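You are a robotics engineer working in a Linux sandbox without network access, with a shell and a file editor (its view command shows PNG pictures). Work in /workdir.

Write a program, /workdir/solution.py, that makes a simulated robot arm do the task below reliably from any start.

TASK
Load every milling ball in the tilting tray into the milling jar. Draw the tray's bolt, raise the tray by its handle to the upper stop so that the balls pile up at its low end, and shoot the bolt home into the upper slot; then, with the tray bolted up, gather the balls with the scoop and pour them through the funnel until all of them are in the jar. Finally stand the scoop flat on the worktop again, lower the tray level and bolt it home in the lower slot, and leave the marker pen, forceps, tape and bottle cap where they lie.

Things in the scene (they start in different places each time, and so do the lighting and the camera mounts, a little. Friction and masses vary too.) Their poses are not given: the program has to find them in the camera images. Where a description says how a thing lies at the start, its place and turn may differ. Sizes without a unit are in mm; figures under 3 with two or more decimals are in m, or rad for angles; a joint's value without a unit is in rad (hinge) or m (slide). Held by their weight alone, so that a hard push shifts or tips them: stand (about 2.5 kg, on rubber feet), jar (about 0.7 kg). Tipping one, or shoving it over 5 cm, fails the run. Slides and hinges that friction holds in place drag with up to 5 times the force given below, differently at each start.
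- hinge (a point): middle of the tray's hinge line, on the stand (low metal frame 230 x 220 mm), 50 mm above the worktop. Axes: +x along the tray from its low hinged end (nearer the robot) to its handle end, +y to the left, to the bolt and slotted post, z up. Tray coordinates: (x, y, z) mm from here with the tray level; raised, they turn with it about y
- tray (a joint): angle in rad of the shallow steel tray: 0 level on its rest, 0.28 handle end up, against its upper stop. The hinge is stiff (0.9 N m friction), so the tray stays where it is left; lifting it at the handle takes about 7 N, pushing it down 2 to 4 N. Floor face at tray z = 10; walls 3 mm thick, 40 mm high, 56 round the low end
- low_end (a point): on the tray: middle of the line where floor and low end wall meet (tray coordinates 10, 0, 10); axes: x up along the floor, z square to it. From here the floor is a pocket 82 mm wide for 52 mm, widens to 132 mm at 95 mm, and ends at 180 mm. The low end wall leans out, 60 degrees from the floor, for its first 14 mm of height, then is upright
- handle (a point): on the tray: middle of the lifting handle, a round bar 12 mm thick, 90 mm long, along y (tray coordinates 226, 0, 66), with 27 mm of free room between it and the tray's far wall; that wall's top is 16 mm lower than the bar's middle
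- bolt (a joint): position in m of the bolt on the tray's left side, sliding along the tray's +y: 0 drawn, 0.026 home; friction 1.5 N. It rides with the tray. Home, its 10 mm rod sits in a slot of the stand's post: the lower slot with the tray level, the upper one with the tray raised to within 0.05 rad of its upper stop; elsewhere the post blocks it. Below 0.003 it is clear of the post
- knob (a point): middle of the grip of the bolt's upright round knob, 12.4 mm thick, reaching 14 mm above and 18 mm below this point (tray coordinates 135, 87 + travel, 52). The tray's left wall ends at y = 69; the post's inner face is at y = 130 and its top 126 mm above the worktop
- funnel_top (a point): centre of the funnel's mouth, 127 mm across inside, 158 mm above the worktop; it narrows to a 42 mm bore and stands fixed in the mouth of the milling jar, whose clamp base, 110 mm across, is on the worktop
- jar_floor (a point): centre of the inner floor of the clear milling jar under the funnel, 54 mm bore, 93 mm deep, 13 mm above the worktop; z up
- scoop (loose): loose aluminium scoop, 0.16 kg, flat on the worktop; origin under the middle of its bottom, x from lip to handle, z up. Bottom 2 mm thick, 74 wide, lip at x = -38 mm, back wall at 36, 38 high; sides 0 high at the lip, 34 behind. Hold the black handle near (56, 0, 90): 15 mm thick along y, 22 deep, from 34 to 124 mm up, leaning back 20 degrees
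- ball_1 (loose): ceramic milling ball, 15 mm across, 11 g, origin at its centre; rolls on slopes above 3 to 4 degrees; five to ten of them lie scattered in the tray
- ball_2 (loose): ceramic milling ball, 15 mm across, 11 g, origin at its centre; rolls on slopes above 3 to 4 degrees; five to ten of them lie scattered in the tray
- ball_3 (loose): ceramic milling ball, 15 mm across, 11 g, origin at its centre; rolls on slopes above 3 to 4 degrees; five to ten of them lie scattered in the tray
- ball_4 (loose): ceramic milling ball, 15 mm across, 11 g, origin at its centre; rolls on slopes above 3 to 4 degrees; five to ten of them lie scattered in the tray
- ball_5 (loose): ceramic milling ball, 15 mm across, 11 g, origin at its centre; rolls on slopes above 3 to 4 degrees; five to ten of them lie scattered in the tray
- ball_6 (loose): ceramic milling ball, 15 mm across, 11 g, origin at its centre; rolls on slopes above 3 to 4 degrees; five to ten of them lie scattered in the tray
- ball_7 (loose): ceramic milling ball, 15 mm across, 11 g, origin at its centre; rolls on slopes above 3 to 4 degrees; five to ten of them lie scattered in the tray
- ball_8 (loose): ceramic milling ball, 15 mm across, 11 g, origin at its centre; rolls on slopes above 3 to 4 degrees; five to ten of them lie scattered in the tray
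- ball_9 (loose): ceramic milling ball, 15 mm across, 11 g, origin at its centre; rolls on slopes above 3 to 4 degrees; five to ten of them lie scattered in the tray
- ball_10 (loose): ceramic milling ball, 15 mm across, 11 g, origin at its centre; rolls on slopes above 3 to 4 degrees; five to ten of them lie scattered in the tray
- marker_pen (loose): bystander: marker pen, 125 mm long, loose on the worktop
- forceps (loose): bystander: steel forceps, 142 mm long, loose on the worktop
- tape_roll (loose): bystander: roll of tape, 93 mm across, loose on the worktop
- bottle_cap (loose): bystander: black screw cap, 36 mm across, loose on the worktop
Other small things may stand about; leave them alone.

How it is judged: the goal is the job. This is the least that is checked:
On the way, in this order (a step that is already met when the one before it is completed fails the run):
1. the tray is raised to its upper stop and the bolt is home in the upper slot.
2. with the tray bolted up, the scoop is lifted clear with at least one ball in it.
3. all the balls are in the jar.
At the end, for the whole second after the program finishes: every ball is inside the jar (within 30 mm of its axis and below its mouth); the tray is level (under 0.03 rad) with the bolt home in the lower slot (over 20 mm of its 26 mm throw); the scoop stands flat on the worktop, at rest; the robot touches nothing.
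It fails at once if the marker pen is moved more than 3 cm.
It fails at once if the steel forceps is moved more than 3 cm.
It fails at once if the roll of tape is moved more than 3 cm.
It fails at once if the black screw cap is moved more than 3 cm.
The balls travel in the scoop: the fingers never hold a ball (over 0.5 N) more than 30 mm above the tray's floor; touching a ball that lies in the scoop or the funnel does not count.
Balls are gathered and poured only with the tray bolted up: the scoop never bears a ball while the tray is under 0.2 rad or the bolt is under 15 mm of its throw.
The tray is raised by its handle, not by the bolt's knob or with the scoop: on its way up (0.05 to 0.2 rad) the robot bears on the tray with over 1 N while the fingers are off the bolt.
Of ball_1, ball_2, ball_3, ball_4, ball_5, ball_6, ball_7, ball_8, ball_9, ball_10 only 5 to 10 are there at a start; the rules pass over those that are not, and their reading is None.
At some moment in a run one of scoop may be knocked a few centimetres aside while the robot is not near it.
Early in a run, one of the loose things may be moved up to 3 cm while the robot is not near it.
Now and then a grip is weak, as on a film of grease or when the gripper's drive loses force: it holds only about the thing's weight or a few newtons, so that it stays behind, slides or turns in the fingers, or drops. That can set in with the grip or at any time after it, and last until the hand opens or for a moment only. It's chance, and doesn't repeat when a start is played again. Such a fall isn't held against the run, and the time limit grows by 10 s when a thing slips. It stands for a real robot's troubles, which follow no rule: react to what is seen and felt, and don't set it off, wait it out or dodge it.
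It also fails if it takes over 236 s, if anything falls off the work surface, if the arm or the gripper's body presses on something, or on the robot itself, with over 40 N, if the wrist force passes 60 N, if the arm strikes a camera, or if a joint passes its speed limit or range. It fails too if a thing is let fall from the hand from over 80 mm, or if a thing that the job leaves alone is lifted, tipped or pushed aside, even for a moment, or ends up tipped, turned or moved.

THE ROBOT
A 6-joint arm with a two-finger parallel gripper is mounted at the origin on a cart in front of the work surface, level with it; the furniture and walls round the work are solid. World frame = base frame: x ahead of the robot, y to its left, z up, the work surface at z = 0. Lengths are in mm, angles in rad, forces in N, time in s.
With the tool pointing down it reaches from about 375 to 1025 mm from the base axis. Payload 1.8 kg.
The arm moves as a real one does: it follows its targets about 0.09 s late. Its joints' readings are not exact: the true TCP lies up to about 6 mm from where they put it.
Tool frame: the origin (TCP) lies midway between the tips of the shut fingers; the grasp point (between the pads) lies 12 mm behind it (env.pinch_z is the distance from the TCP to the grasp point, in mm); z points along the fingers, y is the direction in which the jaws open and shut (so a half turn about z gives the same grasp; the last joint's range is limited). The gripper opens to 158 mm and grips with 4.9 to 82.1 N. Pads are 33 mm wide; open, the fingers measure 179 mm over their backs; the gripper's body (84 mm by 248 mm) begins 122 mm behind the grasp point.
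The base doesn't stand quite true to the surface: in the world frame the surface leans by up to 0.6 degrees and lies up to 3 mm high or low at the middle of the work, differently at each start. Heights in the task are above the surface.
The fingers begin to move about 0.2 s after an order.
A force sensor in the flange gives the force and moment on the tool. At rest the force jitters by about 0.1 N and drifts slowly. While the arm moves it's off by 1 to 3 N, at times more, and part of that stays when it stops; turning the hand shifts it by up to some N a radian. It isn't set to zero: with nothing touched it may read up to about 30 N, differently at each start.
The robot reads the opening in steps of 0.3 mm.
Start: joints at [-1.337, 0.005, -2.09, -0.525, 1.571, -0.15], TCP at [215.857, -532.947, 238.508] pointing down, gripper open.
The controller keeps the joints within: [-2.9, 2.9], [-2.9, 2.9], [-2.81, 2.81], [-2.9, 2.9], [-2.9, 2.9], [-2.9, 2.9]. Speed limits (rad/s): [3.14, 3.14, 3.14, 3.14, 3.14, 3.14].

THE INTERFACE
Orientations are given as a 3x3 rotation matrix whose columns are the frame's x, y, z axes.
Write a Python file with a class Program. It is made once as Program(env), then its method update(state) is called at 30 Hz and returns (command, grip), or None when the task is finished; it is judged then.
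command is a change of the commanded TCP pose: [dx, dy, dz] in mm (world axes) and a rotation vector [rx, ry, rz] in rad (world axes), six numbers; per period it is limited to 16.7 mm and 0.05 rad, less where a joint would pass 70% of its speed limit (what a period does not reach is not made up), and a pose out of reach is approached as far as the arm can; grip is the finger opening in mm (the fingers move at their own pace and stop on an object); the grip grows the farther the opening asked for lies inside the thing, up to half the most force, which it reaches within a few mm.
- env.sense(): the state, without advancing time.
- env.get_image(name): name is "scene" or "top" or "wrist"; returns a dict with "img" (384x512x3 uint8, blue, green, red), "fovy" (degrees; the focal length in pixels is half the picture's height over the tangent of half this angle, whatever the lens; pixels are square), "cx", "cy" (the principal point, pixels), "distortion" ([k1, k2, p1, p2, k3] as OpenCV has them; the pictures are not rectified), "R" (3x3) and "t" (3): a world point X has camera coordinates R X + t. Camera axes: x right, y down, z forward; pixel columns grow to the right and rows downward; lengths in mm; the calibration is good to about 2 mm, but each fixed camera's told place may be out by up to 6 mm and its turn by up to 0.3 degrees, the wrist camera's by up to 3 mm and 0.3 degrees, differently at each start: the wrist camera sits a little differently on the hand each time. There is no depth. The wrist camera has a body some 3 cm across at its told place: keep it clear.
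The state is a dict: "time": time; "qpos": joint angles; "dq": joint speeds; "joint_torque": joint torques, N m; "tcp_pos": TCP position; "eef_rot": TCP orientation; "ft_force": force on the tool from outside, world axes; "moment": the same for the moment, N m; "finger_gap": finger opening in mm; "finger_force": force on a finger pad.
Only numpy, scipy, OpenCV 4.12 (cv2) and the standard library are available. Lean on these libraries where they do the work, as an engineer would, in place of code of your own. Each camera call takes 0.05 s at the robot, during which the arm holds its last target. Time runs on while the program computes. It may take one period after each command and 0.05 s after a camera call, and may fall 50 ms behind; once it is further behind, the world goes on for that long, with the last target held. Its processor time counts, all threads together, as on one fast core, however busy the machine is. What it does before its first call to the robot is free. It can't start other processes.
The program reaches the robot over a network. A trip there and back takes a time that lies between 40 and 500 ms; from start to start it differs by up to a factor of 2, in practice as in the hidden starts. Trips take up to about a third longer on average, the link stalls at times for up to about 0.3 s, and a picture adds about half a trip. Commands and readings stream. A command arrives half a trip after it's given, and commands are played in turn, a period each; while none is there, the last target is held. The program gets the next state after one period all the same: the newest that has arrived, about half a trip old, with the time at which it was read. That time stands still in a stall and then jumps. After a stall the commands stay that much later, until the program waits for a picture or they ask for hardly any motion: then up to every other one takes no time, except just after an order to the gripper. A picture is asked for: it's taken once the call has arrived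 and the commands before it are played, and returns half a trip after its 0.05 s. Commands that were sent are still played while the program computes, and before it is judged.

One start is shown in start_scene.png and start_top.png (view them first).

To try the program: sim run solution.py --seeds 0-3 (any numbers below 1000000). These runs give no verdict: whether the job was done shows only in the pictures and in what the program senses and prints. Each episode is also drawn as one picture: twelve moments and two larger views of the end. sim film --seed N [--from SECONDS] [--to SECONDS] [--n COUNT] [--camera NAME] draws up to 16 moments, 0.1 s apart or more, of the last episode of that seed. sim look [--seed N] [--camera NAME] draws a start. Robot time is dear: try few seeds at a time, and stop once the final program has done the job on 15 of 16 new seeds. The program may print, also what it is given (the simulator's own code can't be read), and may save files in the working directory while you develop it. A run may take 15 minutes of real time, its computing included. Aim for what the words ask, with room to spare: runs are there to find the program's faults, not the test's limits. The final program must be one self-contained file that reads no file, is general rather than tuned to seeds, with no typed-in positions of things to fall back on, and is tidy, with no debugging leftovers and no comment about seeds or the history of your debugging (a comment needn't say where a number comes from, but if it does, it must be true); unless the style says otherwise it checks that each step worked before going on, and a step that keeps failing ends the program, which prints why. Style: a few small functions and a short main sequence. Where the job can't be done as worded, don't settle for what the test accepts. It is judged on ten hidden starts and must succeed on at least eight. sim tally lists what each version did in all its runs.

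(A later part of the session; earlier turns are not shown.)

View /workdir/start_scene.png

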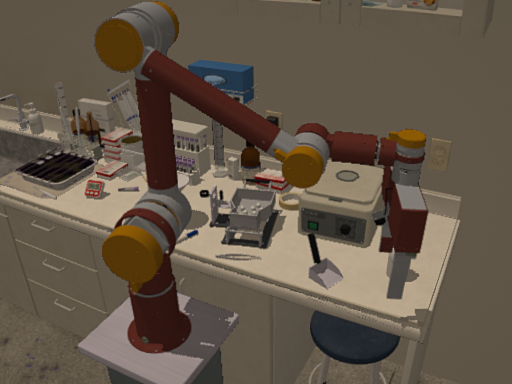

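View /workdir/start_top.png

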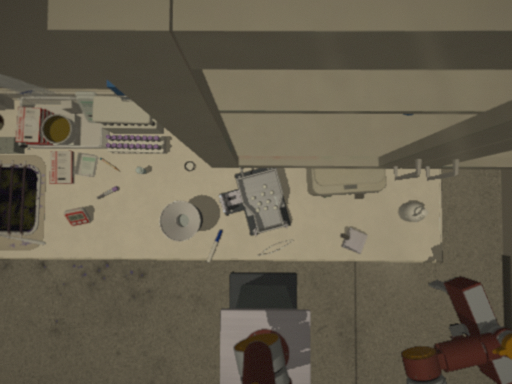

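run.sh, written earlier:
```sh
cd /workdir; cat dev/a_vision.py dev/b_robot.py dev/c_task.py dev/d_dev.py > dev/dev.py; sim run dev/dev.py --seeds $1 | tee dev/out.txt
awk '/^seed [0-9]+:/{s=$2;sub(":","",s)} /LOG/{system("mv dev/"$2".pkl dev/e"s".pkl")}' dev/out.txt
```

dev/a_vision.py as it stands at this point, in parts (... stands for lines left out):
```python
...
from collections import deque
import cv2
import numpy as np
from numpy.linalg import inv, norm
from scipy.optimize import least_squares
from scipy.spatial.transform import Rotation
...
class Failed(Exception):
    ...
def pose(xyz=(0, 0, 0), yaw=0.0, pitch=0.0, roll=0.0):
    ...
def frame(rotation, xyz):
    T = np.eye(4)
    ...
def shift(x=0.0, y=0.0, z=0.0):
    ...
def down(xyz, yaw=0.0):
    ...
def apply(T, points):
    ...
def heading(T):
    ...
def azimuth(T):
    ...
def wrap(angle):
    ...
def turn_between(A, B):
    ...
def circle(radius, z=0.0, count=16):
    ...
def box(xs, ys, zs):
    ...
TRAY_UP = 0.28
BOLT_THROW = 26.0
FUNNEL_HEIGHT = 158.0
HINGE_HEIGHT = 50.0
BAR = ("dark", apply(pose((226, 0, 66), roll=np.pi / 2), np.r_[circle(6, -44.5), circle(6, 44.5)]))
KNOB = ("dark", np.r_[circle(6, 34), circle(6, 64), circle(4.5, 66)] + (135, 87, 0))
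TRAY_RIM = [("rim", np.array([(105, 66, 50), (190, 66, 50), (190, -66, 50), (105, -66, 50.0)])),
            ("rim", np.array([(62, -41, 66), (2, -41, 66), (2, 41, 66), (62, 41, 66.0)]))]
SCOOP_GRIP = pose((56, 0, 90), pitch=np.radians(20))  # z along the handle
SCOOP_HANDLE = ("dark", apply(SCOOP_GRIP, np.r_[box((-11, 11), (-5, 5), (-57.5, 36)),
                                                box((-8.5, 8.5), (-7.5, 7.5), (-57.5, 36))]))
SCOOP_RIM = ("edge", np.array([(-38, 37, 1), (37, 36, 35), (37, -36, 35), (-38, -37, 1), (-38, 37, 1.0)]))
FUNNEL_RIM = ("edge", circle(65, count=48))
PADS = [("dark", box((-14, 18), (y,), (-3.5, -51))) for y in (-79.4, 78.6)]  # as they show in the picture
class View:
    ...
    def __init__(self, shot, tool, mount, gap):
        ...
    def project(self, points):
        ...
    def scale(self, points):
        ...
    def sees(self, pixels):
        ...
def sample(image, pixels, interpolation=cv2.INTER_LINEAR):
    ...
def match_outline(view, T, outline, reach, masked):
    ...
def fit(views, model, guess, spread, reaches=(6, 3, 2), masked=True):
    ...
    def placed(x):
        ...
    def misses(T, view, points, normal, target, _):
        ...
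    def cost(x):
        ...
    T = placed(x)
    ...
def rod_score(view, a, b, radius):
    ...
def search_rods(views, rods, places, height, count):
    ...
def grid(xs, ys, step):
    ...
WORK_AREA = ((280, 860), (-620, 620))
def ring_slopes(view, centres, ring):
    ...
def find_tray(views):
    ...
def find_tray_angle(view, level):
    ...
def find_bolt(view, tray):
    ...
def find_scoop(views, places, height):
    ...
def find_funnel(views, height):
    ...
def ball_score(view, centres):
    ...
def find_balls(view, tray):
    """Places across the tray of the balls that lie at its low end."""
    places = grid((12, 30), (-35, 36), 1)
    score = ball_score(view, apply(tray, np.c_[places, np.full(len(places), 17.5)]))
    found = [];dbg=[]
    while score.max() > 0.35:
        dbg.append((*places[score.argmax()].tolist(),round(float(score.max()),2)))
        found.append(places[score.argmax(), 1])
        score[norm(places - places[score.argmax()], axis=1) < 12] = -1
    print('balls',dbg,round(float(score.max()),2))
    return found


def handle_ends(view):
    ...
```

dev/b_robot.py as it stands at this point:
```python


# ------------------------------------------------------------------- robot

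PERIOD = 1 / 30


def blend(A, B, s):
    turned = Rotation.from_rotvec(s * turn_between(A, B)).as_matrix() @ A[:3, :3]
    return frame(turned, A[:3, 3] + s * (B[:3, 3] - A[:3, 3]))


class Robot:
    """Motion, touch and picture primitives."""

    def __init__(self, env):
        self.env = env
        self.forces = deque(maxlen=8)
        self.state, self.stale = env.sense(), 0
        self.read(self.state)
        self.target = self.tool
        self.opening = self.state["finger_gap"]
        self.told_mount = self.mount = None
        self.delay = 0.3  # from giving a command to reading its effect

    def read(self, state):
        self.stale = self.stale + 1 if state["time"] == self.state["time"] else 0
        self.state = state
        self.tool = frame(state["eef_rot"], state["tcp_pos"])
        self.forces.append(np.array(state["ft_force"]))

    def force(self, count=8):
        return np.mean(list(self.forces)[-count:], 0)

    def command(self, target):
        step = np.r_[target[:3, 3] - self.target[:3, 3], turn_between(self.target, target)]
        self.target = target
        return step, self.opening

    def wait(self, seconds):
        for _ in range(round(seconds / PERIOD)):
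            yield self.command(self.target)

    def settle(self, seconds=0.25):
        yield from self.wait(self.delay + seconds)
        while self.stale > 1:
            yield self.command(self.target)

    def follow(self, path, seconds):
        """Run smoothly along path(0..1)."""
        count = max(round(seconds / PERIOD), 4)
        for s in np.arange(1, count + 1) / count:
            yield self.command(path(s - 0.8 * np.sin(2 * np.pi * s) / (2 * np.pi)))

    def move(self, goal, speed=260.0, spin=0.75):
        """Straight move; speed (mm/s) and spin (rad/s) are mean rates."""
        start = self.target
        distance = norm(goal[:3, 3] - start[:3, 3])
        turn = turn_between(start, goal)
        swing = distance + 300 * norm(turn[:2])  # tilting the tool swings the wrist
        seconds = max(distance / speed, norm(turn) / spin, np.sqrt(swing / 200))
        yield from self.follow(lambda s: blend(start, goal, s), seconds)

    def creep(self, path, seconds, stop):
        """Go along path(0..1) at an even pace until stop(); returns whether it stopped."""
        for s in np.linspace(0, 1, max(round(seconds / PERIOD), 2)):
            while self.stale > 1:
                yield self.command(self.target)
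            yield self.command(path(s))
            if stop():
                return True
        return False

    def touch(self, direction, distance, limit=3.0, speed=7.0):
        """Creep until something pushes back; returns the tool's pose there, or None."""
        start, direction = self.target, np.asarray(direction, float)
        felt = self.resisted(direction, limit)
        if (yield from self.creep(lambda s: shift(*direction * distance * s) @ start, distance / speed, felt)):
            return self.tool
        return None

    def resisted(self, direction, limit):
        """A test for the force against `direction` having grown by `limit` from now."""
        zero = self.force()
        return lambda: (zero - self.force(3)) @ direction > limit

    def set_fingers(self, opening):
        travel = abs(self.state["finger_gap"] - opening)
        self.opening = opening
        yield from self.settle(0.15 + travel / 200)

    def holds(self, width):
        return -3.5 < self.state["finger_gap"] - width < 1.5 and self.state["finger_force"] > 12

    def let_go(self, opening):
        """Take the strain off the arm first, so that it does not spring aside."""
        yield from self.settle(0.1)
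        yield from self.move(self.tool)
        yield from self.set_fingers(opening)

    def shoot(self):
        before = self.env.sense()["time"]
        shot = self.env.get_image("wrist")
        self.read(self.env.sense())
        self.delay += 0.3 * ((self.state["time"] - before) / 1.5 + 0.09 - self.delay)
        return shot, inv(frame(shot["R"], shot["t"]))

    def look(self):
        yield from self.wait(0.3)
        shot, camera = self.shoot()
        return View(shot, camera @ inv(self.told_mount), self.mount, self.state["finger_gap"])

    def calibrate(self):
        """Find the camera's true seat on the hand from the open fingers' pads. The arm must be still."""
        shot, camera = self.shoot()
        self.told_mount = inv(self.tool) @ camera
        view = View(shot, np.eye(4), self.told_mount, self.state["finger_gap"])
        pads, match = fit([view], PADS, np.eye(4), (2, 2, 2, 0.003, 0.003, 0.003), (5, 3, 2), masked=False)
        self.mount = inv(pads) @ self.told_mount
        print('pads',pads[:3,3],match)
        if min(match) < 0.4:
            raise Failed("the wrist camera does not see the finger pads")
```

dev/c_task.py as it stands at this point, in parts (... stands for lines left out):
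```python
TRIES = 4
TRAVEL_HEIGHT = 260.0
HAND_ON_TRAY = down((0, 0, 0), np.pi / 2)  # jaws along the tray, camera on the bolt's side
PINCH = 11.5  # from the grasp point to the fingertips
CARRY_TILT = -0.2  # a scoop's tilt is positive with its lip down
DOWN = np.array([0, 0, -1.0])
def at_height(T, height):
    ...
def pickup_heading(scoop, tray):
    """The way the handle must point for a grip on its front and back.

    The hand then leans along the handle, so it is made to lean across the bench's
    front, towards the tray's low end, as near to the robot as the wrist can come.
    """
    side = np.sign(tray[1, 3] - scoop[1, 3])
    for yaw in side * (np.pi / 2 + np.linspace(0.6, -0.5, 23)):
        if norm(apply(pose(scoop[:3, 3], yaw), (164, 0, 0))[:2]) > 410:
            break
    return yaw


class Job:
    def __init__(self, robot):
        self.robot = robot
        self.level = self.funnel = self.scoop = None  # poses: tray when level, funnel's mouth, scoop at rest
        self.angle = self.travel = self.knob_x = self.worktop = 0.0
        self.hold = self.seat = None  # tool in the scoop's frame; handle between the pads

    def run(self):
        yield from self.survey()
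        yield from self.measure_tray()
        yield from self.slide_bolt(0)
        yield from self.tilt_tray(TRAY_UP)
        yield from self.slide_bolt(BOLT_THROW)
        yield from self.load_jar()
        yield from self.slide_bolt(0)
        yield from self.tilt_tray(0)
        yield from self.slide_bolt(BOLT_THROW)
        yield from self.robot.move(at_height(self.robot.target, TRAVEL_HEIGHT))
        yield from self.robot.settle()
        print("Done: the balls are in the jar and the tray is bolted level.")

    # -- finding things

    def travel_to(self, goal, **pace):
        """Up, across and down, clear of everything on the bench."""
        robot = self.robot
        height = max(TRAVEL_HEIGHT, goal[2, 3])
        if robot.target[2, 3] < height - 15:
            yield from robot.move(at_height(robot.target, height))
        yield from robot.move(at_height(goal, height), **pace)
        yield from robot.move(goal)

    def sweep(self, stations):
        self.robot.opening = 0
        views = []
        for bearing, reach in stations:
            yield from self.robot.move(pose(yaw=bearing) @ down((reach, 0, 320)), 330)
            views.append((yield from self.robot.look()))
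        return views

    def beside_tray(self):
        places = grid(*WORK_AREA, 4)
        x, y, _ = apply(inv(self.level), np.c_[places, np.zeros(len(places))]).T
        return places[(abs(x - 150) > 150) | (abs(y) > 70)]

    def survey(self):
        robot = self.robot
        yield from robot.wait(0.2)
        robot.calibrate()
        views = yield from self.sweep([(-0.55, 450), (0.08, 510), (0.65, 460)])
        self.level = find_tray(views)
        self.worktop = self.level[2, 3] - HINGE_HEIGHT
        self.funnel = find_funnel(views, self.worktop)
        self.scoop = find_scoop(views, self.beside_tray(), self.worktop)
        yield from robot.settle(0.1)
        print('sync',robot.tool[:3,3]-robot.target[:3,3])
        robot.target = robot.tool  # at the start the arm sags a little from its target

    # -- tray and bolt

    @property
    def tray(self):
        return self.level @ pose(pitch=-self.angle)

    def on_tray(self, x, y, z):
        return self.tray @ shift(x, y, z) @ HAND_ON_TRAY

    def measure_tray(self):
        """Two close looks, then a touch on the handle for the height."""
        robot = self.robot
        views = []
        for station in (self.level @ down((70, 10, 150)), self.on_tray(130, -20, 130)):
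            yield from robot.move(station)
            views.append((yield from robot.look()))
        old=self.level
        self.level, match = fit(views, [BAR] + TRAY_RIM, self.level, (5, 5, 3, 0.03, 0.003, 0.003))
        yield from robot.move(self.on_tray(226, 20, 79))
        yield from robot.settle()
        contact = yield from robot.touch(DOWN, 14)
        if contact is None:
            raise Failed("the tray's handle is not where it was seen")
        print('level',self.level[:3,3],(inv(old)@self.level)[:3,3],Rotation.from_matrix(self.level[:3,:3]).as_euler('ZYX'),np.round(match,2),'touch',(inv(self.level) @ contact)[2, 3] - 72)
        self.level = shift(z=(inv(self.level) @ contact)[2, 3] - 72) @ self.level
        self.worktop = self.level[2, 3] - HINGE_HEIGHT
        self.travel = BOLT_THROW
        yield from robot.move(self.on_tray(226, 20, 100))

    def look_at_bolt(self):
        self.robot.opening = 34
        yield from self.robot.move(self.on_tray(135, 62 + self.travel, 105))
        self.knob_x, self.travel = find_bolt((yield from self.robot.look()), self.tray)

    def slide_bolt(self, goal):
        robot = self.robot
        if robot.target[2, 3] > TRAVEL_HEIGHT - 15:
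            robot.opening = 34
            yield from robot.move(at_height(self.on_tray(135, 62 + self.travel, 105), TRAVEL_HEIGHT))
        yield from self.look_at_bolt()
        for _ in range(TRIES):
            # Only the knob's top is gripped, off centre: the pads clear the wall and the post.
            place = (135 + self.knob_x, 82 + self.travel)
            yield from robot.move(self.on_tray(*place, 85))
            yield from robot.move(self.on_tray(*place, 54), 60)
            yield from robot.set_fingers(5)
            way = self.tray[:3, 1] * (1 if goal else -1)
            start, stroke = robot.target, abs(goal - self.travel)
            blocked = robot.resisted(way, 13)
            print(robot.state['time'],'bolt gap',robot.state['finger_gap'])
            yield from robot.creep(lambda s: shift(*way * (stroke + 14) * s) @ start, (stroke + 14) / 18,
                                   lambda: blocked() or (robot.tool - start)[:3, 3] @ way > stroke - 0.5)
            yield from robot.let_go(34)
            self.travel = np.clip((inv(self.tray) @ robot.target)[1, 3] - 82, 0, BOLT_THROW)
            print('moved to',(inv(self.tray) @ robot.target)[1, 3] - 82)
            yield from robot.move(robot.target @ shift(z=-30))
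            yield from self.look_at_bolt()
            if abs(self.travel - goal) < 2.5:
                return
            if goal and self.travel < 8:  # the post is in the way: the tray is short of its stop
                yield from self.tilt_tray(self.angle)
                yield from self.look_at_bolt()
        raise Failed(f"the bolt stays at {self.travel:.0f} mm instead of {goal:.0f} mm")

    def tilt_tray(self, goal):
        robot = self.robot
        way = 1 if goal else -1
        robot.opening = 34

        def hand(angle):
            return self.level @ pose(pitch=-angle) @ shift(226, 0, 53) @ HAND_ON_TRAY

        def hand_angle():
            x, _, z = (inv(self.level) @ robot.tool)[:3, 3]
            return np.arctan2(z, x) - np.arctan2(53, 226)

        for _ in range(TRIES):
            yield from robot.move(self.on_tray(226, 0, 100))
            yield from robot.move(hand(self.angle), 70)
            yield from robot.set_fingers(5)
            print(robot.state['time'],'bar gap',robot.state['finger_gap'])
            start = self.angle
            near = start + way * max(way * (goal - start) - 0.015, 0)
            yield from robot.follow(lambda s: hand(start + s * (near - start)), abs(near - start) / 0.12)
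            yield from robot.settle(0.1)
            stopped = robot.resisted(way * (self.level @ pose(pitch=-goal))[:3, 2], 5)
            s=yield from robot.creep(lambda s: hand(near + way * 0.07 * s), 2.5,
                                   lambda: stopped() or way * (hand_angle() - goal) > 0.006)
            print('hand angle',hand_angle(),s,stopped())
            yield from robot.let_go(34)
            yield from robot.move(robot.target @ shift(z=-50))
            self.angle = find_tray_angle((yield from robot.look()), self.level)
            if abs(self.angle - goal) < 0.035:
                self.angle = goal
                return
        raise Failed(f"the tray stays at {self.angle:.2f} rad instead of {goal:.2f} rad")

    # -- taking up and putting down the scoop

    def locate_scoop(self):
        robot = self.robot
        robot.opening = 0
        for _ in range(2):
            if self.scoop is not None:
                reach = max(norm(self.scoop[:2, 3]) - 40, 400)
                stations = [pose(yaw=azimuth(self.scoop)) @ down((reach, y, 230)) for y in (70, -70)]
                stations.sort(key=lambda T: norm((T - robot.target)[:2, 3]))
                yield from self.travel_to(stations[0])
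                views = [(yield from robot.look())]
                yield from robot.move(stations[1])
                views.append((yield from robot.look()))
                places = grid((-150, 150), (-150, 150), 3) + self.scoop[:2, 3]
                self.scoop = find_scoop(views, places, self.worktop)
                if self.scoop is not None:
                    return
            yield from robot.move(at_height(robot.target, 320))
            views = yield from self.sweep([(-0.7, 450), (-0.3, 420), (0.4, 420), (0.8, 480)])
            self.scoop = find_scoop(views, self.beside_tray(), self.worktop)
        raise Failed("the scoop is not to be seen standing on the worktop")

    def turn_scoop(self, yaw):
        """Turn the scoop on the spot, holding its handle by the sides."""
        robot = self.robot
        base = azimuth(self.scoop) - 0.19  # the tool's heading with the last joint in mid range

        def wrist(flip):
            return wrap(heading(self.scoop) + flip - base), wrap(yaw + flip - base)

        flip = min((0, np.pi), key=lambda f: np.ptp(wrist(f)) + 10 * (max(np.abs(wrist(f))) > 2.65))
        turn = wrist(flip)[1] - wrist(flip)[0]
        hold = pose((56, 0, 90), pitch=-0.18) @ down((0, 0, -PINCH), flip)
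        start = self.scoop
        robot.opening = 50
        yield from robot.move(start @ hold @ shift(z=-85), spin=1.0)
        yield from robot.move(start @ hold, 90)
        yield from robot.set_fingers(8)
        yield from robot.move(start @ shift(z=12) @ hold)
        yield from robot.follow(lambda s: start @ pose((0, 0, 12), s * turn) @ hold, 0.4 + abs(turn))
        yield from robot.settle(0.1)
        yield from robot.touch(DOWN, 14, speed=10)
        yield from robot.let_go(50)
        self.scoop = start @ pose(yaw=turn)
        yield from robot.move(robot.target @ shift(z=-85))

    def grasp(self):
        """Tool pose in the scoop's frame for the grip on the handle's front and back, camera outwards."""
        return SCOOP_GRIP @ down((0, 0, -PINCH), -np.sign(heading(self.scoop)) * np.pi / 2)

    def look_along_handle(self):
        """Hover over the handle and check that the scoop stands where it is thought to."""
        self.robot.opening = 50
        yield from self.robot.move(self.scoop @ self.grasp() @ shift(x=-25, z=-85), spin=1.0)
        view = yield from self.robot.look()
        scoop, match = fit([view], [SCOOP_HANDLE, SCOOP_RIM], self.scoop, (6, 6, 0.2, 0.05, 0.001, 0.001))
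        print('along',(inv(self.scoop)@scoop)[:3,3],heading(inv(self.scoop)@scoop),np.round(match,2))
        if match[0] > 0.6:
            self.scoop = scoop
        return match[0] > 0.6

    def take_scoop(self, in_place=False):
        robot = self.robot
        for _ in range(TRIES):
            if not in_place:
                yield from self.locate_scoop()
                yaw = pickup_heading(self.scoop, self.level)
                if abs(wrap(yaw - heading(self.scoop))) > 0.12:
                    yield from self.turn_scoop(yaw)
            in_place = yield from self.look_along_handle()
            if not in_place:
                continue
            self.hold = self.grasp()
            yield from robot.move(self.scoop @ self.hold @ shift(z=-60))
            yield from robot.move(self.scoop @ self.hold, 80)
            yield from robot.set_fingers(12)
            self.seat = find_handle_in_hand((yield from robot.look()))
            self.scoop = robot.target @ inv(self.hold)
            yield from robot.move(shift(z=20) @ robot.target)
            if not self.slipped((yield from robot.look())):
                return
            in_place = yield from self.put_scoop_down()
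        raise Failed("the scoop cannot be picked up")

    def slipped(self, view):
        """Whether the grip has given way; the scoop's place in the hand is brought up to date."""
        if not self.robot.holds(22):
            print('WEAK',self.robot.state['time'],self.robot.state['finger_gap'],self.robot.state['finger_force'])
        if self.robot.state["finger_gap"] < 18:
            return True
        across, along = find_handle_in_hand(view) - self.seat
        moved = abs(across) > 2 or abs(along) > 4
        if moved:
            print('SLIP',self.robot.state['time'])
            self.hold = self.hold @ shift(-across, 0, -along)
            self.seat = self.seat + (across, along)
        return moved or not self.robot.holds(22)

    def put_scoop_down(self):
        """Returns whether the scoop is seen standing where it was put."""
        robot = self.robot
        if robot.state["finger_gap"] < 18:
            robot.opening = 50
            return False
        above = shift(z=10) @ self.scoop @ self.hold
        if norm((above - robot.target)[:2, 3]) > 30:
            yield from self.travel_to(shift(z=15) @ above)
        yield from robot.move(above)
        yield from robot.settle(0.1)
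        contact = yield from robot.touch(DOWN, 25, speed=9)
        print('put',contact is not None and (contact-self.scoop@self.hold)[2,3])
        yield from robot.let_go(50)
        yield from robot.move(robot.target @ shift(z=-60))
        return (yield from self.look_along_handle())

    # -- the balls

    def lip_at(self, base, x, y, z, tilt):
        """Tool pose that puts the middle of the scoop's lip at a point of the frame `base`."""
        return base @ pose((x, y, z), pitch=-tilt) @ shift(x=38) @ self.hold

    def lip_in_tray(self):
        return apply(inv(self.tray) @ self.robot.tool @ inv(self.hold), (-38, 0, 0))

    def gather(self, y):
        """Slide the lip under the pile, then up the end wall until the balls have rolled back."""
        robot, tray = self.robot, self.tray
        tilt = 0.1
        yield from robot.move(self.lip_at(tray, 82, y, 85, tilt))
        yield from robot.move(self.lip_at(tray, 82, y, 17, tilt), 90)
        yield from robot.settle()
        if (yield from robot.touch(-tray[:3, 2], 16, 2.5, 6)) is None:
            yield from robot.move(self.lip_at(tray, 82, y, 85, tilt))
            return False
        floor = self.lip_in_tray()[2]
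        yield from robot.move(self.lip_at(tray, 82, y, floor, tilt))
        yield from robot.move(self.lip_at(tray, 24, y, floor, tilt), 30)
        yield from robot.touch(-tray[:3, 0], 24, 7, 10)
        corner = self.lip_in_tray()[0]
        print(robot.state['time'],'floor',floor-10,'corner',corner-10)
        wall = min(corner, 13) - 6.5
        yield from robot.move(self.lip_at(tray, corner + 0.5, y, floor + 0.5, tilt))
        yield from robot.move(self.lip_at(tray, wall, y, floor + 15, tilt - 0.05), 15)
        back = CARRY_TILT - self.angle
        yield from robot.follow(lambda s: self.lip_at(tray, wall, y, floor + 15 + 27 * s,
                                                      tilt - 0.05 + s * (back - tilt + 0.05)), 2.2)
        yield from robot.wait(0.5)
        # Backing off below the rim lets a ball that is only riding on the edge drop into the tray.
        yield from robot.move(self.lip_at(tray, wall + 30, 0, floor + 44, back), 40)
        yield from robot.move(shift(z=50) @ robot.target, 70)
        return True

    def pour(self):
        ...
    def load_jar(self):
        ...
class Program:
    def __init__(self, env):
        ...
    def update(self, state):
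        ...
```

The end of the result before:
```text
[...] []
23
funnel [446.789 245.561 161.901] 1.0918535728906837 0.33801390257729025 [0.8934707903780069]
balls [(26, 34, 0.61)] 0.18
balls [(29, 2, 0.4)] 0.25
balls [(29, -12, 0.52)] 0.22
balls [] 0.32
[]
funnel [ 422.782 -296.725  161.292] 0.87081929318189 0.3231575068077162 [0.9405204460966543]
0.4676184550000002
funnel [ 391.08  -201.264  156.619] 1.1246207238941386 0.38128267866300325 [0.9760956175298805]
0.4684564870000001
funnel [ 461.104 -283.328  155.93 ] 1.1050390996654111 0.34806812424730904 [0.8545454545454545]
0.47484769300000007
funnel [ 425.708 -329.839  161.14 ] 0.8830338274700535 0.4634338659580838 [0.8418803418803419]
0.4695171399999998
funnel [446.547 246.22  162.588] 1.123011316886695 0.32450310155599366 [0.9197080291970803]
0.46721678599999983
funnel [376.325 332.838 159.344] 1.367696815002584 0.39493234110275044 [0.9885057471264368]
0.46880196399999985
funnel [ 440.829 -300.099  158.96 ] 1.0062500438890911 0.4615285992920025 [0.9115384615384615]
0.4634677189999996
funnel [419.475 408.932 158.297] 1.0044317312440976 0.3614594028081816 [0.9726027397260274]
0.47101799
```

```bash
cd /workdir; python3 - <<'E'
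s=open('dev/a_vision.py').read()
s=s.replace("grid((12, 30), (-35, 36), 1)","grid((11, 19), (-35, 36), 1)").replace("score.max() > 0.35","score.max() > 0.52")
open('dev/a_vision.py','w').write(s)

s=open('dev/b_robot.py').read()
a=s.index('    def follow');b=s.index('    def move')
s=s[:a]+'''    def follow(self, path, seconds):
        """Run smoothly along path(0..1), more slowly than asked if the controller's limits need it."""
        A, B = path(0.45), path(0.55)
        seconds = max(seconds, 18 * norm((B - A)[:3, 3]) / 450, 18 * norm(turn_between(A, B)) / 1.35)
        count = max(round(seconds / PERIOD), 4)
        for s in np.arange(1, count + 1) / count:
            yield self.command(path(s - 0.8 * np.sin(2 * np.pi * s) / (2 * np.pi)))

'''+s[b:]
s=s.replace("speed=260.0, spin=0.75","speed=250.0, spin=0.75")
open('dev/b_robot.py','w').write(s)

s=open('dev/c_task.py').read()
s=s.replace("down((reach, 0, 320)), 330)","down((reach, 0, 320)))").replace(", spin=1.0)",")")
# tray re-check together with the bolt
a=s.index('    def look_at_bolt');b=s.index('    def slide_bolt')
s=s[:a]+'''    def recheck_stand(self, view):
        """Follow any small shift of the stand on the worktop."""
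        tray, match = fit([view], [BAR] + TRAY_RIM, self.tray, (1.5, 1.5, 0.05, 0.004, 1e-4, 1e-4))
        print('stand',(inv(self.tray)@tray)[:2,3],round(heading(inv(self.tray)@tray),4),np.round(match,2))
        if match[0] > 0.6:
            self.level = tray @ pose(pitch=self.angle)

    def look_at_bolt(self):
        self.robot.opening = 34
        yield from self.robot.move(self.on_tray(140, 35, 115))
        view = yield from self.robot.look()
        self.recheck_stand(view)
        self.knob_x, self.travel = find_bolt(view, self.tray)

'''+s[b:]
s=s.replace("at_height(self.on_tray(135, 62 + self.travel, 105), TRAVEL_HEIGHT)","at_height(self.on_tray(140, 35, 115), TRAVEL_HEIGHT)")
s=s.replace("""            self.travel = np.clip((inv(self.tray) @ robot.target)[1, 3] - 82, 0, BOLT_THROW)
""","")
s=s.replace("if abs(self.travel - goal) < 2.5:","if self.travel > BOLT_THROW - 3.5 if goal else self.travel < 2:")
s=s.replace("""[:3, 2], 5)
            s=yield from robot.creep(lambda s: hand(near + way * 0.07 * s), 2.5,
                                   lambda: stopped() or way * (hand_angle() - goal) > 0.006)
            print('hand angle',hand_angle(),s,stopped())
""","""[:3, 2], 2)
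            s=yield from robot.creep(lambda s: hand(near + way * 0.06 * s), 3.0,
                                   lambda: stopped() or way * (hand_angle() - goal) > 0.004)
            print('hand angle',hand_angle(),s,stopped())
            yield from robot.move(hand(hand_angle()))
""")
s=s.replace("self.angle = find_tray_angle((yield from robot.look()), self.level)","self.angle = np.clip(find_tray_angle((yield from robot.look()), self.level), 0, TRAY_UP)").replace("abs(self.angle - goal) < 0.035","abs(self.angle - goal) < 0.025")
a=s.index('    def grasp(self)');b=s.index('    # -- the balls')
s=s[:a]+'''    def grasp(self):
        """Tool pose in the scoop's frame for the grip on the handle's front and back, camera outwards."""
        return SCOOP_GRIP @ down((0, 0, -PINCH), -np.sign(heading(self.scoop)) * np.pi / 2)

    def scoop_stands(self):
        """Hover over the handle and check that the scoop stands where it was put."""
        yield from self.robot.move(self.scoop @ self.grasp() @ shift(x=-25, z=-85))
        view = yield from self.robot.look()
        model = [SCOOP_HANDLE, SCOOP_RIM]
        scoop, match = fit([view], model, self.scoop, (8, 8, 0.2, 0.004, 0.001, 0.001), (9, 5, 3, 2))
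        turned = heading(inv(scoop) @ fit([view], model, scoop, (8, 8, 0.2, 0.2, 0.001, 0.001))[0])
        print('along',(inv(self.scoop)@scoop)[:3,3],round(turned,3),np.round(match,2))
        if match[0] < 0.6 or abs(turned) > 0.08:
            return False
        self.scoop = scoop
        return True

    def take_scoop(self):
        """The turn by the handle's sides squares the scoop up for the firmer front-and-back grip."""
        robot = self.robot
        for _ in range(TRIES):
            yield from self.locate_scoop()
            yield from self.turn_scoop(pickup_heading(self.scoop, self.level))
            if not (yield from self.scoop_stands()):
                continue
            self.hold = self.grasp()
            yield from robot.move(self.scoop @ self.hold @ shift(z=-60))
            yield from robot.move(self.scoop @ self.hold, 80)
            yield from robot.set_fingers(12)
            self.seat = handle_ends((yield from robot.look()))
            print(robot.state['time'],'seat',self.seat,robot.state['finger_gap'])
            yield from robot.move(shift(z=20) @ robot.target)
            if self.grip_is_good((yield from robot.look())):
                return
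            yield from self.put_scoop_down()
        raise Failed("the scoop cannot be picked up")

    def grip_is_good(self, view):
        """Check the grip by feel and sight, and follow the scoop if it has slid along the fingers."""
        ends = handle_ends(view)
        moved = abs(ends - self.seat).max() > 2
        if moved or not self.robot.holds(22):print('SLIP',self.robot.state['time'],ends,self.robot.state['finger_gap'],self.robot.state['finger_force'])
        if moved:
            slid = (self.seat[1] - ends[1]) / 0.55  # the handle's top moves 0.55 pixels for each mm
            self.hold = self.hold @ shift(z=-np.clip(slid, -10, 45))
            self.seat = ends
        return self.robot.holds(22) and not moved

    def put_scoop_down(self):
        robot = self.robot
        if robot.state["finger_gap"] < 12.9:  # it has fallen out
            return
        above = shift(z=12) @ self.scoop @ self.hold
        if norm((above - robot.target)[:2, 3]) > 30:
            yield from self.travel_to(shift(z=15) @ above)
        yield from robot.move(above)
        yield from robot.settle(0.1)
        contact = yield from robot.touch(DOWN, 35, speed=9)
        print('put',contact is not None and (contact-self.scoop@self.hold)[2,3])
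        yield from robot.let_go(50)
        yield from robot.move(robot.target @ shift(z=-70))

'''+s[b:]
a=s.index('    def gather');b=s.index('class Program')
s=s[:a]+'''    def slide_to_corner(self, y, floor):
        """Slide the lip down the tray, pressing lightly on the floor, until the end wall stops it."""
        robot, tray = self.robot, self.tray
        zero, x, z = self.unloaded, ENTRY, floor
        while x > -4:
            press, _, lift = (robot.force(3) - zero) @ tray[:3, :3]
            if robot.stale < 2:
                if x < 24 and press > 8:
                    break
                x -= PERIOD * np.interp(x, (18, 35, ENTRY - 8, ENTRY), (10, 30, 30, 8))
                z = np.clip(z + 0.25 * PERIOD * (lift - 3), floor - 3, floor + 3)
            yield robot.command(self.lip_at(tray, x, y, z, DIG_TILT))
        yield from robot.settle(0.1)

    def gather(self, y):
        """Slide the lip under the pile, then up the end wall until the balls have rolled back."""
        robot, tray = self.robot, self.tray
        yield from robot.move(self.lip_at(tray, ENTRY, y, 85, DIG_TILT))
        yield from robot.move(self.lip_at(tray, ENTRY, y, 18, DIG_TILT), 90)
        yield from robot.settle()
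        self.unloaded = robot.force()
        if (yield from robot.touch(-tray[:3, 2], 18, 2.5, 6)) is None:
            yield from robot.move(self.lip_at(tray, ENTRY, y, 85, DIG_TILT))
            return False
        touched = self.lip_in_tray()[2]
        yield from robot.move(self.lip_at(tray, ENTRY, y, touched, DIG_TILT))
        yield from self.slide_to_corner(y, touched)
        corner, _, floor = self.lip_in_tray()
        print(robot.state['time'],'floor',touched-10,'corner',self.lip_in_tray()-(10,y,10))
        wall = min(corner, 13) - 6
        yield from robot.move(self.lip_at(tray, corner + 0.5, y, floor + 0.5, DIG_TILT))
        yield from robot.move(self.lip_at(tray, wall, y, floor + 15, DIG_TILT), 15)
        back = CARRY_TILT - self.angle
        yield from robot.follow(lambda s: self.lip_at(tray, wall, y, floor + 15 + 27 * s,
                                                      DIG_TILT + s * (back - DIG_TILT)), 2.2)
        yield from robot.wait(0.5)
        # Backing off below the rim lets a ball that is only riding on the edge drop into the tray.
        yield from robot.move(self.lip_at(tray, wall + 30, 0, floor + 44, back), 40)
        if self.grip_is_good((yield from robot.look())):
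            yield from robot.move(shift(z=50) @ robot.target, 70)
            return True
        yield from robot.move(self.lip_at(tray, 55, 0, 45, DIG_TILT), spin=0.4)  # tip the balls back
        yield from robot.wait(0.8)
        yield from robot.move(self.lip_at(tray, ENTRY, 0, 85, DIG_TILT))
        return False

    def pour(self):
        robot = self.robot
        mouth = pose(self.funnel[:3, 3], azimuth(self.funnel))
        over = self.lip_at(mouth, 22, 0, 45, CARRY_TILT)
        yield from robot.move(at_height(robot.target, over[2, 3]), 110)
        yield from robot.move(over, 160)
        good = self.grip_is_good((yield from robot.look()))
        yield from robot.move(self.lip_at(mouth, 22, 0, 9, -0.05))
        yield from robot.follow(lambda s: self.lip_at(mouth, 22, 0, 9 - 3 * s, -0.05 + 0.3 * s), 2.0)
        yield from robot.move(self.lip_at(mouth, 20, 0, 3, 0.45), spin=0.3)
        yield from robot.wait(0.6)
        yield from robot.move(self.lip_at(mouth, 75, 0, 45, 0.3))
        yield from robot.look()
        return good

    def load_jar(self):
        robot = self.robot
        yield from self.take_scoop()
        for round_ in range(7):
            # The place to look from changes from round to round, and with it the hand's shadow.
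            aside = -55 * np.sign(self.hold[1, 0])
            yield from self.travel_to(self.lip_at(self.tray, 80 + 25 * (round_ % 2), aside, 95, DIG_TILT))
            view = yield from robot.look()
            self.recheck_stand(view)
            balls = find_balls(view, self.tray)
            good = self.grip_is_good(view)
            if round_ and not balls:
                break
            offset = np.clip(np.sum(balls) / max(len(balls), 1) / 10, -2.5, 2.5)
            if not (good and (yield from self.gather(offset)) and (yield from self.pour())):
                yield from self.put_scoop_down()
                yield from self.take_scoop()
        else:
            raise Failed("balls remain in the tray")
        yield from self.put_scoop_down()
        robot.opening = 50
        if not (yield from self.scoop_stands()):
            yield from self.locate_scoop()
        yield from robot.move(at_height(robot.target, TRAVEL_HEIGHT))


'''+s[b:]
s=s.replace("DOWN = np","DIG_TILT = 0.1  # to the tray's floor\nENTRY = 82.0  # where along the tray the lip is set down, clear of the pile\nDOWN = np")
open('dev/c_task.py','w').write(s)
E
time sh dev/run.sh 0,23,8,20
```

```text
seed 0: ran (177.12 s, 2.62 s of it while the program computed)
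  peaks (forces smoothed over 0.04 s; joint_speed as a share of its limit): {'wrist_N': 43.01, 'joint_speed': 0.48}
  printed:
    LOG r44068
    pads [-2.554  0.029  0.733] [0.8714285714285714, 0.8918918918918919]
    tray [0.95 0.89 0.58]
    funnel [409.978 434.901 165.39 ] 0.956548563099096 0.37740196479511634 [0.9398148148148148]
    scoop 0.8 [461.822 -81.344   4.768] 2.64
    sync [ 0.349 -2.008  1.393]
    level [443.785 150.831  58.386] [-0.202 -2.212  3.288] [-0.31   0.003  0.002] [0.98 0.97 0.82] touch -0.3865494406229999
    stand [-0.063 -0.255] -0.0008 [0.91 0.98 0.77]
    bolt 19.0 [ 0.16  22.683] [1.]
    17.8417 bolt gap 11.199999999999998
    moved to -1.692417729741237
    stand [-1.144 -0.935] 0.0002 [0.86 1.   0.68]
    bolt -2.0 [ 0.095 -0.844] [0.86]
    23.9 bar gap 23.799999999999997
    hand angle 0.28166309924519634 True True
    angle 0.31 0.3071062258792776 [0.9  0.45 0.84]
    stand [-1.114 -0.804] -0.0017 [0.88 1.   0.62]
    bolt -2.0 [-0.024 -0.494] [1.]
    33.1917 bolt gap 21.84
    moved to 26.464742086211402
    stand [0.003 0.362] -0.0005 [0.9  1.   0.66]
    bolt 22.0 [ 0.977 25.487] [1.]
    scoop 0.72 [ 477.362 -131.148    7.781] 2.85
    along [-1.643 -4.35  -0.001] -0.0 [0.84 0.62]
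    55.3 seat [31 80] 21.84
    stand [ 2.317 -0.31 ] -0.0013 [0.93 0.75 0.94]
    balls [(13, 33, 0.67)] 0.51
    69.0167 floor 0.6980833487866747 corner [-2.092 -0.294  3.056]
    stand [1.344 0.411] -0.0005 [0.93 0.53 0.88]
    balls [(12, -29, 1.0)] 0.3
    94.5667 floor 0.9204132964745142 corner [-3.361 -1.083  3.616]
    stand [ 0.149 -0.321] -0.0007 [0.93 0.59 0.93]
    balls [(18, 21, 0.55)] 0.33
    120.0583 floor -0.1467447376296871 corner [-2.94  -0.469  3.192]
    stand [1.483 0.506] 0.0005 [0.93 0.48 0.86]
    balls [] 0.37
    put 1.2875467164490857
    along [-2.558 -0.652 -0.001] -0.015 [0.87 0.77]
    stand [-4.825  0.481] 0.001 [0.49 1.   0.23]
    bolt 27.0 [-2.279 25.485] [1.]
    150.2167 bolt gap 10.36
    moved to -1.3459991064208339
    stand [-2.467  0.092] 0.0002 [0.1  0.69 0.58]
    bolt -3.0 [-2.966 -1.006] [0.86]
    156.25 bar gap 21.84
    hand angle 0.034473892579819476 True True
    angle 0.039999999999999994 0.05538877236330054 [0.9  0.61 0.66]
    162.9583 bar gap 13.999999999999998
    hand angle 0.04275907501298443 True True
    angle 0.039999999999999994 0.05929331448057813 [0.91 0.64 0.71]
    167.2667 bar gap 9.24
    hand angle 0.04322564636810944 True True
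    angle 0.030000000000000002 0.05724026353561903 [0.89 0.68 0.65]
    172.1667 bar gap 9.799999999999999
    hand angle 0.04217792390455255 True True
    angle 0.06999999999999999 0.05914762881409378 [0.9  0.71 0.7 ]
    Stopped: the tray stays at 0.06 rad instead of 0.00 rad.
seed 23: stopped at 256.01 s: out of time (256.01 s, 3.54 s of it while the program computed)
  peaks (forces smoothed over 0.04 s; joint_speed as a share of its limit): {'wrist_N': 16.08, 'joint_speed': 0.55}
  printed:
    LOG r111205
    pads [-1.928 -0.301 -1.123] [0.9154929577464789, 0.96]
    tray [0.95 0.94 0.77]
    funnel [448.237 246.905 160.923] 0.9405445845600312 0.30871950314882096 [0.9312714776632303]
    scoop 0.78 [ 426.088 -156.756    6.503] 3.01
    sync [ 0.335 -1.914  1.408]
    level [507.888 127.816  57.988] [-0.115 -0.306  1.783] [-0.424 -0.005  0.   ] [0.99 1.   0.82] touch -1.084357618751767
    stand [ 0.192 -0.323] 0.0002 [0.87 1.   0.82]
    bolt 20.0 [ 0.001 23.168] [0.95]
    17.825 bolt gap 11.199999999999998
    moved to -2.4837671275427056
    stand [-0.627 -1.595] -0.0017 [0.9  1.   0.78]
    bolt -3.0 [-0.108 -1.061] [1.]
    23.7667 bar gap 11.199999999999998
    hand angle 0.28375046558015743 True True
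    angle 0.31 0.31634603774129805 [0.91 0.65 0.84]
    stand [-1.968 -0.681] -0.0031 [0.86 0.97 0.71]
    bolt -3.0 [ 0.071 -1.11 ] [1.]
    33.05 bolt gap 11.199999999999998
    moved to 26.025026897377472
    stand [0.172 0.352] -0.0003 [0.89 1.   0.75]
    bolt 24.0 [ 0.997 24.804] [1.]
    scoop 0.82 [ 368.553 -156.687    6.685] 3.09
    along [ 0.867 -3.718 -0.005] -0.032 [0.82 0.59]
    56.5917 seat [31 80] 21.84
    stand [ 0.786 -0.226] -0.0025 [0.93 0.9  0.94]
    balls [(12, -3, 1.0), (12, 17, 1.0), (12, 34, 1.0), (12, -31, 1.0), (12, -17, 0.96)] -1.0
    SLIP 61.3333 [30 68] 21.84 41.04035139083862
    put False
    scoop 0.79 [ 378.131 -154.317    6.726] 1.32
    along [ 0.217 -3.363 -0.003] -0.041 [0.91 0.67]
    87.6083 seat [31 80] 21.84
    stand [0.203 0.199] -0.0019 [0.99 0.82 0.93]
    balls [(12, -31, 1.0), (12, -3, 1.0), (13, 16, 1.0), (12, 34, 1.0), (12, -17, 0.93)] -1.0
    SLIP 92.5083 [31 69] 21.84 41.039732694625854
    put -18.066038217124714
    scoop 0.81 [ 385.51  -152.372    6.761] 1.4
    along [ 0.093 -3.938 -0.002] -0.037 [0.78 0.76]
    119.375 seat [32 81] 21.84
    stand [-0.182  0.051] -0.001 [1.   0.9  0.97]
    balls [(12, -31, 1.0), (12, -3, 1.0), (13, 16, 1.0), (13, 34, 1.0), (12, -17, 0.94)] -1.0
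    SLIP 124.325 [31 70] 21.84 41.01738452911377
    put -18.47571073461276
    scoop 0.79 [ 389.775 -149.442    6.543] 1.39
    along [-0.262 -3.517  0.001] -0.041 [0.8  0.71]
    151.0667 seat [31 80] 21.84
    stand [0.176 0.128] -0.0012 [0.99 0.82 0.93]
    balls [(12, -31, 1.0), (13, -4, 1.0), (12, 16, 1.0), (12, 34, 1.0), (11, -17, 0.94)] -1.0
    SLIP 156.0167 [30 68] 21.84 41.04880750179291
    put False
    scoop 0.8 [ 393.043 -144.365    6.698] 1.4
    along [ 0.446 -3.985  0.   ] -0.036 [0.78 0.64]
    183.0083 seat [32 80] 21.84
    SLIP 183.8333 [28 76] 21.84 41.05173110961914
    put -1.5380318511192144
    scoop 0.77 [ 399.172 -147.723    6.68 ] 1.41
    along [ 0.229 -4.147  0.001] 0.013 [0.73 0.65]
    205.1833 seat [32 80] 21.84
    stand [-0.191  0.2  ] -0.0008 [1.   0.9  0.93]
    balls [(13, -4, 1.0), (12, 16, 1.0), (12, -31, 1.0), (12, 34, 0.99), (12, -18, 0.95)] -1.0
    SLIP 210.1833 [31 69] 21.84 41.016165018081665
    put -18.5283222678038
    scoop 0.78 [ 406.489 -145.753    6.595] 1.5
    along [ 0.516 -4.014 -0.   ] 0.005 [0.78 0.7 ]
    236.7083 seat [32 80] 21.84
    stand [ 0.172 -0.049] -0.0005 [1.   0.82 0.96]
    balls [(12, -31, 1.0), (13, -4, 1.0), (12, 16, 1.0), (12, 34, 1.0), (11, -18, 0.95)] -1.0
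    SLIP 241.7417 [31 68] 21.84 41.023911237716675
    put False
    scoop 0.8 [ 413.166 -141.845    6.81 ] 1.55
seed 8: ran (152.83 s, 2.06 s of it while the program computed)
  peaks (forces smoothed over 0.04 s; joint_speed as a share of its limit): {'wrist_N': 39.01, 'joint_speed': 0.57}
  printed:
    LOG r2354
    pads [-1.729 -1.459  0.952] [0.8571428571428571, 0.8356164383561644]
    tray [0.95 0.89 0.71]
    funnel [ 441.986 -302.312  158.835] 0.715227230641067 0.40493742306212566 [0.9486166007905138]
    scoop 0.81 [419.947 367.268   2.264] -0.04
    sync [ 0.49  -1.979  1.504]
    level [446.421  56.541  54.194] [-0.726  0.453  1.993] [ 0.083 -0.002  0.   ] [0.98 1.   0.88] touch -0.6805989319187802
    stand [-0.078  0.424] 0.0016 [0.87 0.98 0.69]
    bolt 20.0 [ 0.033 21.619] [1.]
    17.7417 bolt gap 11.199999999999998
    moved to -0.8836788053702378
    stand [ 0.03  -0.081] 0.0008 [0.87 0.97 0.68]
    bolt -2.0 [ 0.196 -0.912] [1.]
    24.2083 bar gap 11.199999999999998
    hand angle 0.28326347069903096 True True
    angle 0.29 0.283405761149845 [0.92 0.93 0.76]
    stand [0.244 0.067] 0.0001 [0.89 1.   0.7 ]
    bolt -3.0 [ 0.023 -0.701] [0.95]
    33.225 bolt gap 11.199999999999998
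    moved to 27.521004291016084
    stand [-0.867  0.887] 0.0008 [0.91 1.   0.78]
    bolt 23.0 [-0.258 25.673] [1.]
    scoop 0.75 [442.779 399.587   3.438] 0.21
    along [-5.205 -0.646  0.003] 0.03 [0.6  0.84]
    57.45 seat [29 77] 21.84
    stand [ 0.167 -0.731] -0.0003 [1.   0.93 0.9 ]
    balls [(13, -34, 1.0), (12, -2, 1.0), (12, 13, 1.0), (12, -19, 1.0), (12, 32, 0.93)] -1.0
    71.5833 floor -1.571443038816037 corner [-1.818 -0.058  0.41 ]
    stand [ 0.943 -0.033] -0.0006 [0.98 0.84 0.89]
    balls [(18, 26, 0.52)] 0.3
    97.8667 floor -2.9135276484545374 corner [-2.375 -0.056  0.244]
    stand [ 0.886 -0.205] -0.0003 [0.94 0.84 0.85]
    balls [] 0.39
    put -0.3377112231743524
    along [-3.682  0.298  0.001] 0.032 [0.71 0.78]
    stand [-1.589  1.696] 0.0022 [0.93 0.97 0.64]
    bolt 22.0 [ 0.967 24.611] [1.]
    130.625 bolt gap 15.68
    moved to -2.0728587461134964
    stand [-0.391  0.001] -0.0 [0.95 1.   0.3 ]
    bolt -3.0 [ 1.558 -0.893] [0.95]
    137.1583 bar gap 11.199999999999998
    hand angle 0.029133081901948188 True True
    angle -0.02 0.016757555569327676 [0.9  0.66 0.66]
    stand [-0.62  -0.927] 0.0001 [0.87 1.   0.82]
    bolt -2.0 [ 0.225 -0.725] [1.]
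    145.2 bolt gap 11.199999999999998
    moved to 27.281872075898676
    stand [-0.389  0.677] 0.0009 [0.89 1.   0.67]
    bolt 22.0 [-0.166 25.437] [1.]
    Done: the balls are in the jar and the tray is bolted level.
seed 20: ran (122.2 s, 1.36 s of it while the program computed)
  peaks (forces smoothed over 0.04 s; joint_speed as a share of its limit): {'wrist_N': 29.72, 'joint_speed': 0.59}
  printed:
    LOG r91915
    pads [-0.942 -0.553  0.081] [0.9857142857142858, 0.9594594594594594]
    tray [0.97 0.99 0.76]
    funnel [ 426.631 -330.945  160.71 ] 0.8589480396100285 0.49163164395593933 [0.941747572815534]
    scoop 0.77 [367.759 448.271   4.066] -0.88
    sync [ 0.358 -2.013  1.394]
    level [456.763 112.087  55.641] [ 0.359 -1.071  1.419] [-0.248 -0.001 -0.001] [0.95 0.94 0.83] touch 0.029653183778179937
    stand [ 0.181 -0.22 ] -0.0015 [0.96 1.   0.73]
    bolt 23.0 [-0.109 24.716] [1.]
    17.4167 bolt gap 11.199999999999998
    moved to -1.8962793724178937
    stand [-1.75  -2.835] -0.0025 [1.   1.   0.75]
    bolt 5.0 [-0.199  0.845] [1.]
    23.8167 bar gap 11.199999999999998
    hand angle 0.28199326470105696 True True
    angle 0.27999999999999997 0.3117671124172094 [0.91 0.83 0.72]
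    stand [-1.643 -0.496] -0.0009 [0.96 1.   0.74]
    bolt 5.0 [-0.116  0.615] [1.]
    32.8333 bolt gap 11.199999999999998
    moved to 28.102326989696593
    stand [-0.058  0.087] 0.0 [1.   1.   0.76]
    bolt 24.0 [ 0.364 26.798] [1.]
    scoop 0.78 [365.122 448.326   5.277] -0.82
    along [-1.157  1.006  0.001] 0.009 [0.87 0.67]
    55.6917 seat [29 78] 21.84
    stand [ 0.013 -0.413] -0.0006 [0.99 0.83 0.9 ]
    balls [(14, 32, 1.0), (14, -20, 0.97), (13, 8, 0.94), (15, -5, 0.86)] 0.14
    68.625 floor 1.2214484464334934 corner [ 0.244 -0.654  2.29 ]
    stand [ 1.172 -0.086] -0.0009 [0.94 0.78 0.91]
    balls [] 0.29
    put -0.676530423833924
    along [-4.582  0.09   0.003] 0.003 [0.73 0.66]
    stand [-1.353  0.95 ] 0.0008 [1.   0.98 0.36]
    bolt 28.0 [ 1.254 26.532] [1.]
    100.95 bolt gap 10.92
    moved to -1.4741273954913083
    stand [-1.223 -2.21 ] -0.0004 [1.   1.   0.35]
    bolt 5.0 [0.821 0.69 ] [1.]
    107.3833 bar gap 11.199999999999998
    hand angle 0.020624966021680013 True True
    angle -0.02 -0.00048695170128116623 [0.99 0.64 0.7 ]
    stand [ 0.263 -0.705] -0.0017 [0.98 1.   0.76]
    bolt 5.0 [-0.216  0.897] [1.]
    115.2333 bolt gap 11.199999999999998
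    moved to 28.03874099409478
    stand [ 0.002 -0.06 ] 0.0004 [0.98 1.   0.76]
    bolt 27.0 [-0.348 27.071] [1.]
    Done: the balls are in the jar and the tray is bolted level.
seed 0 drawn, picture: /workdir/pics/film_19_0.png
seed 8 drawn, picture: /workdir/pics/film_19_8.png
seed 20 drawn, picture: /workdir/pics/film_19_20.png
seed 23 drawn, picture: /workdir/pics/film_19_23.png
4 run

real	7m44.795s
user	0m0.058s
sys	0m0.013s
```

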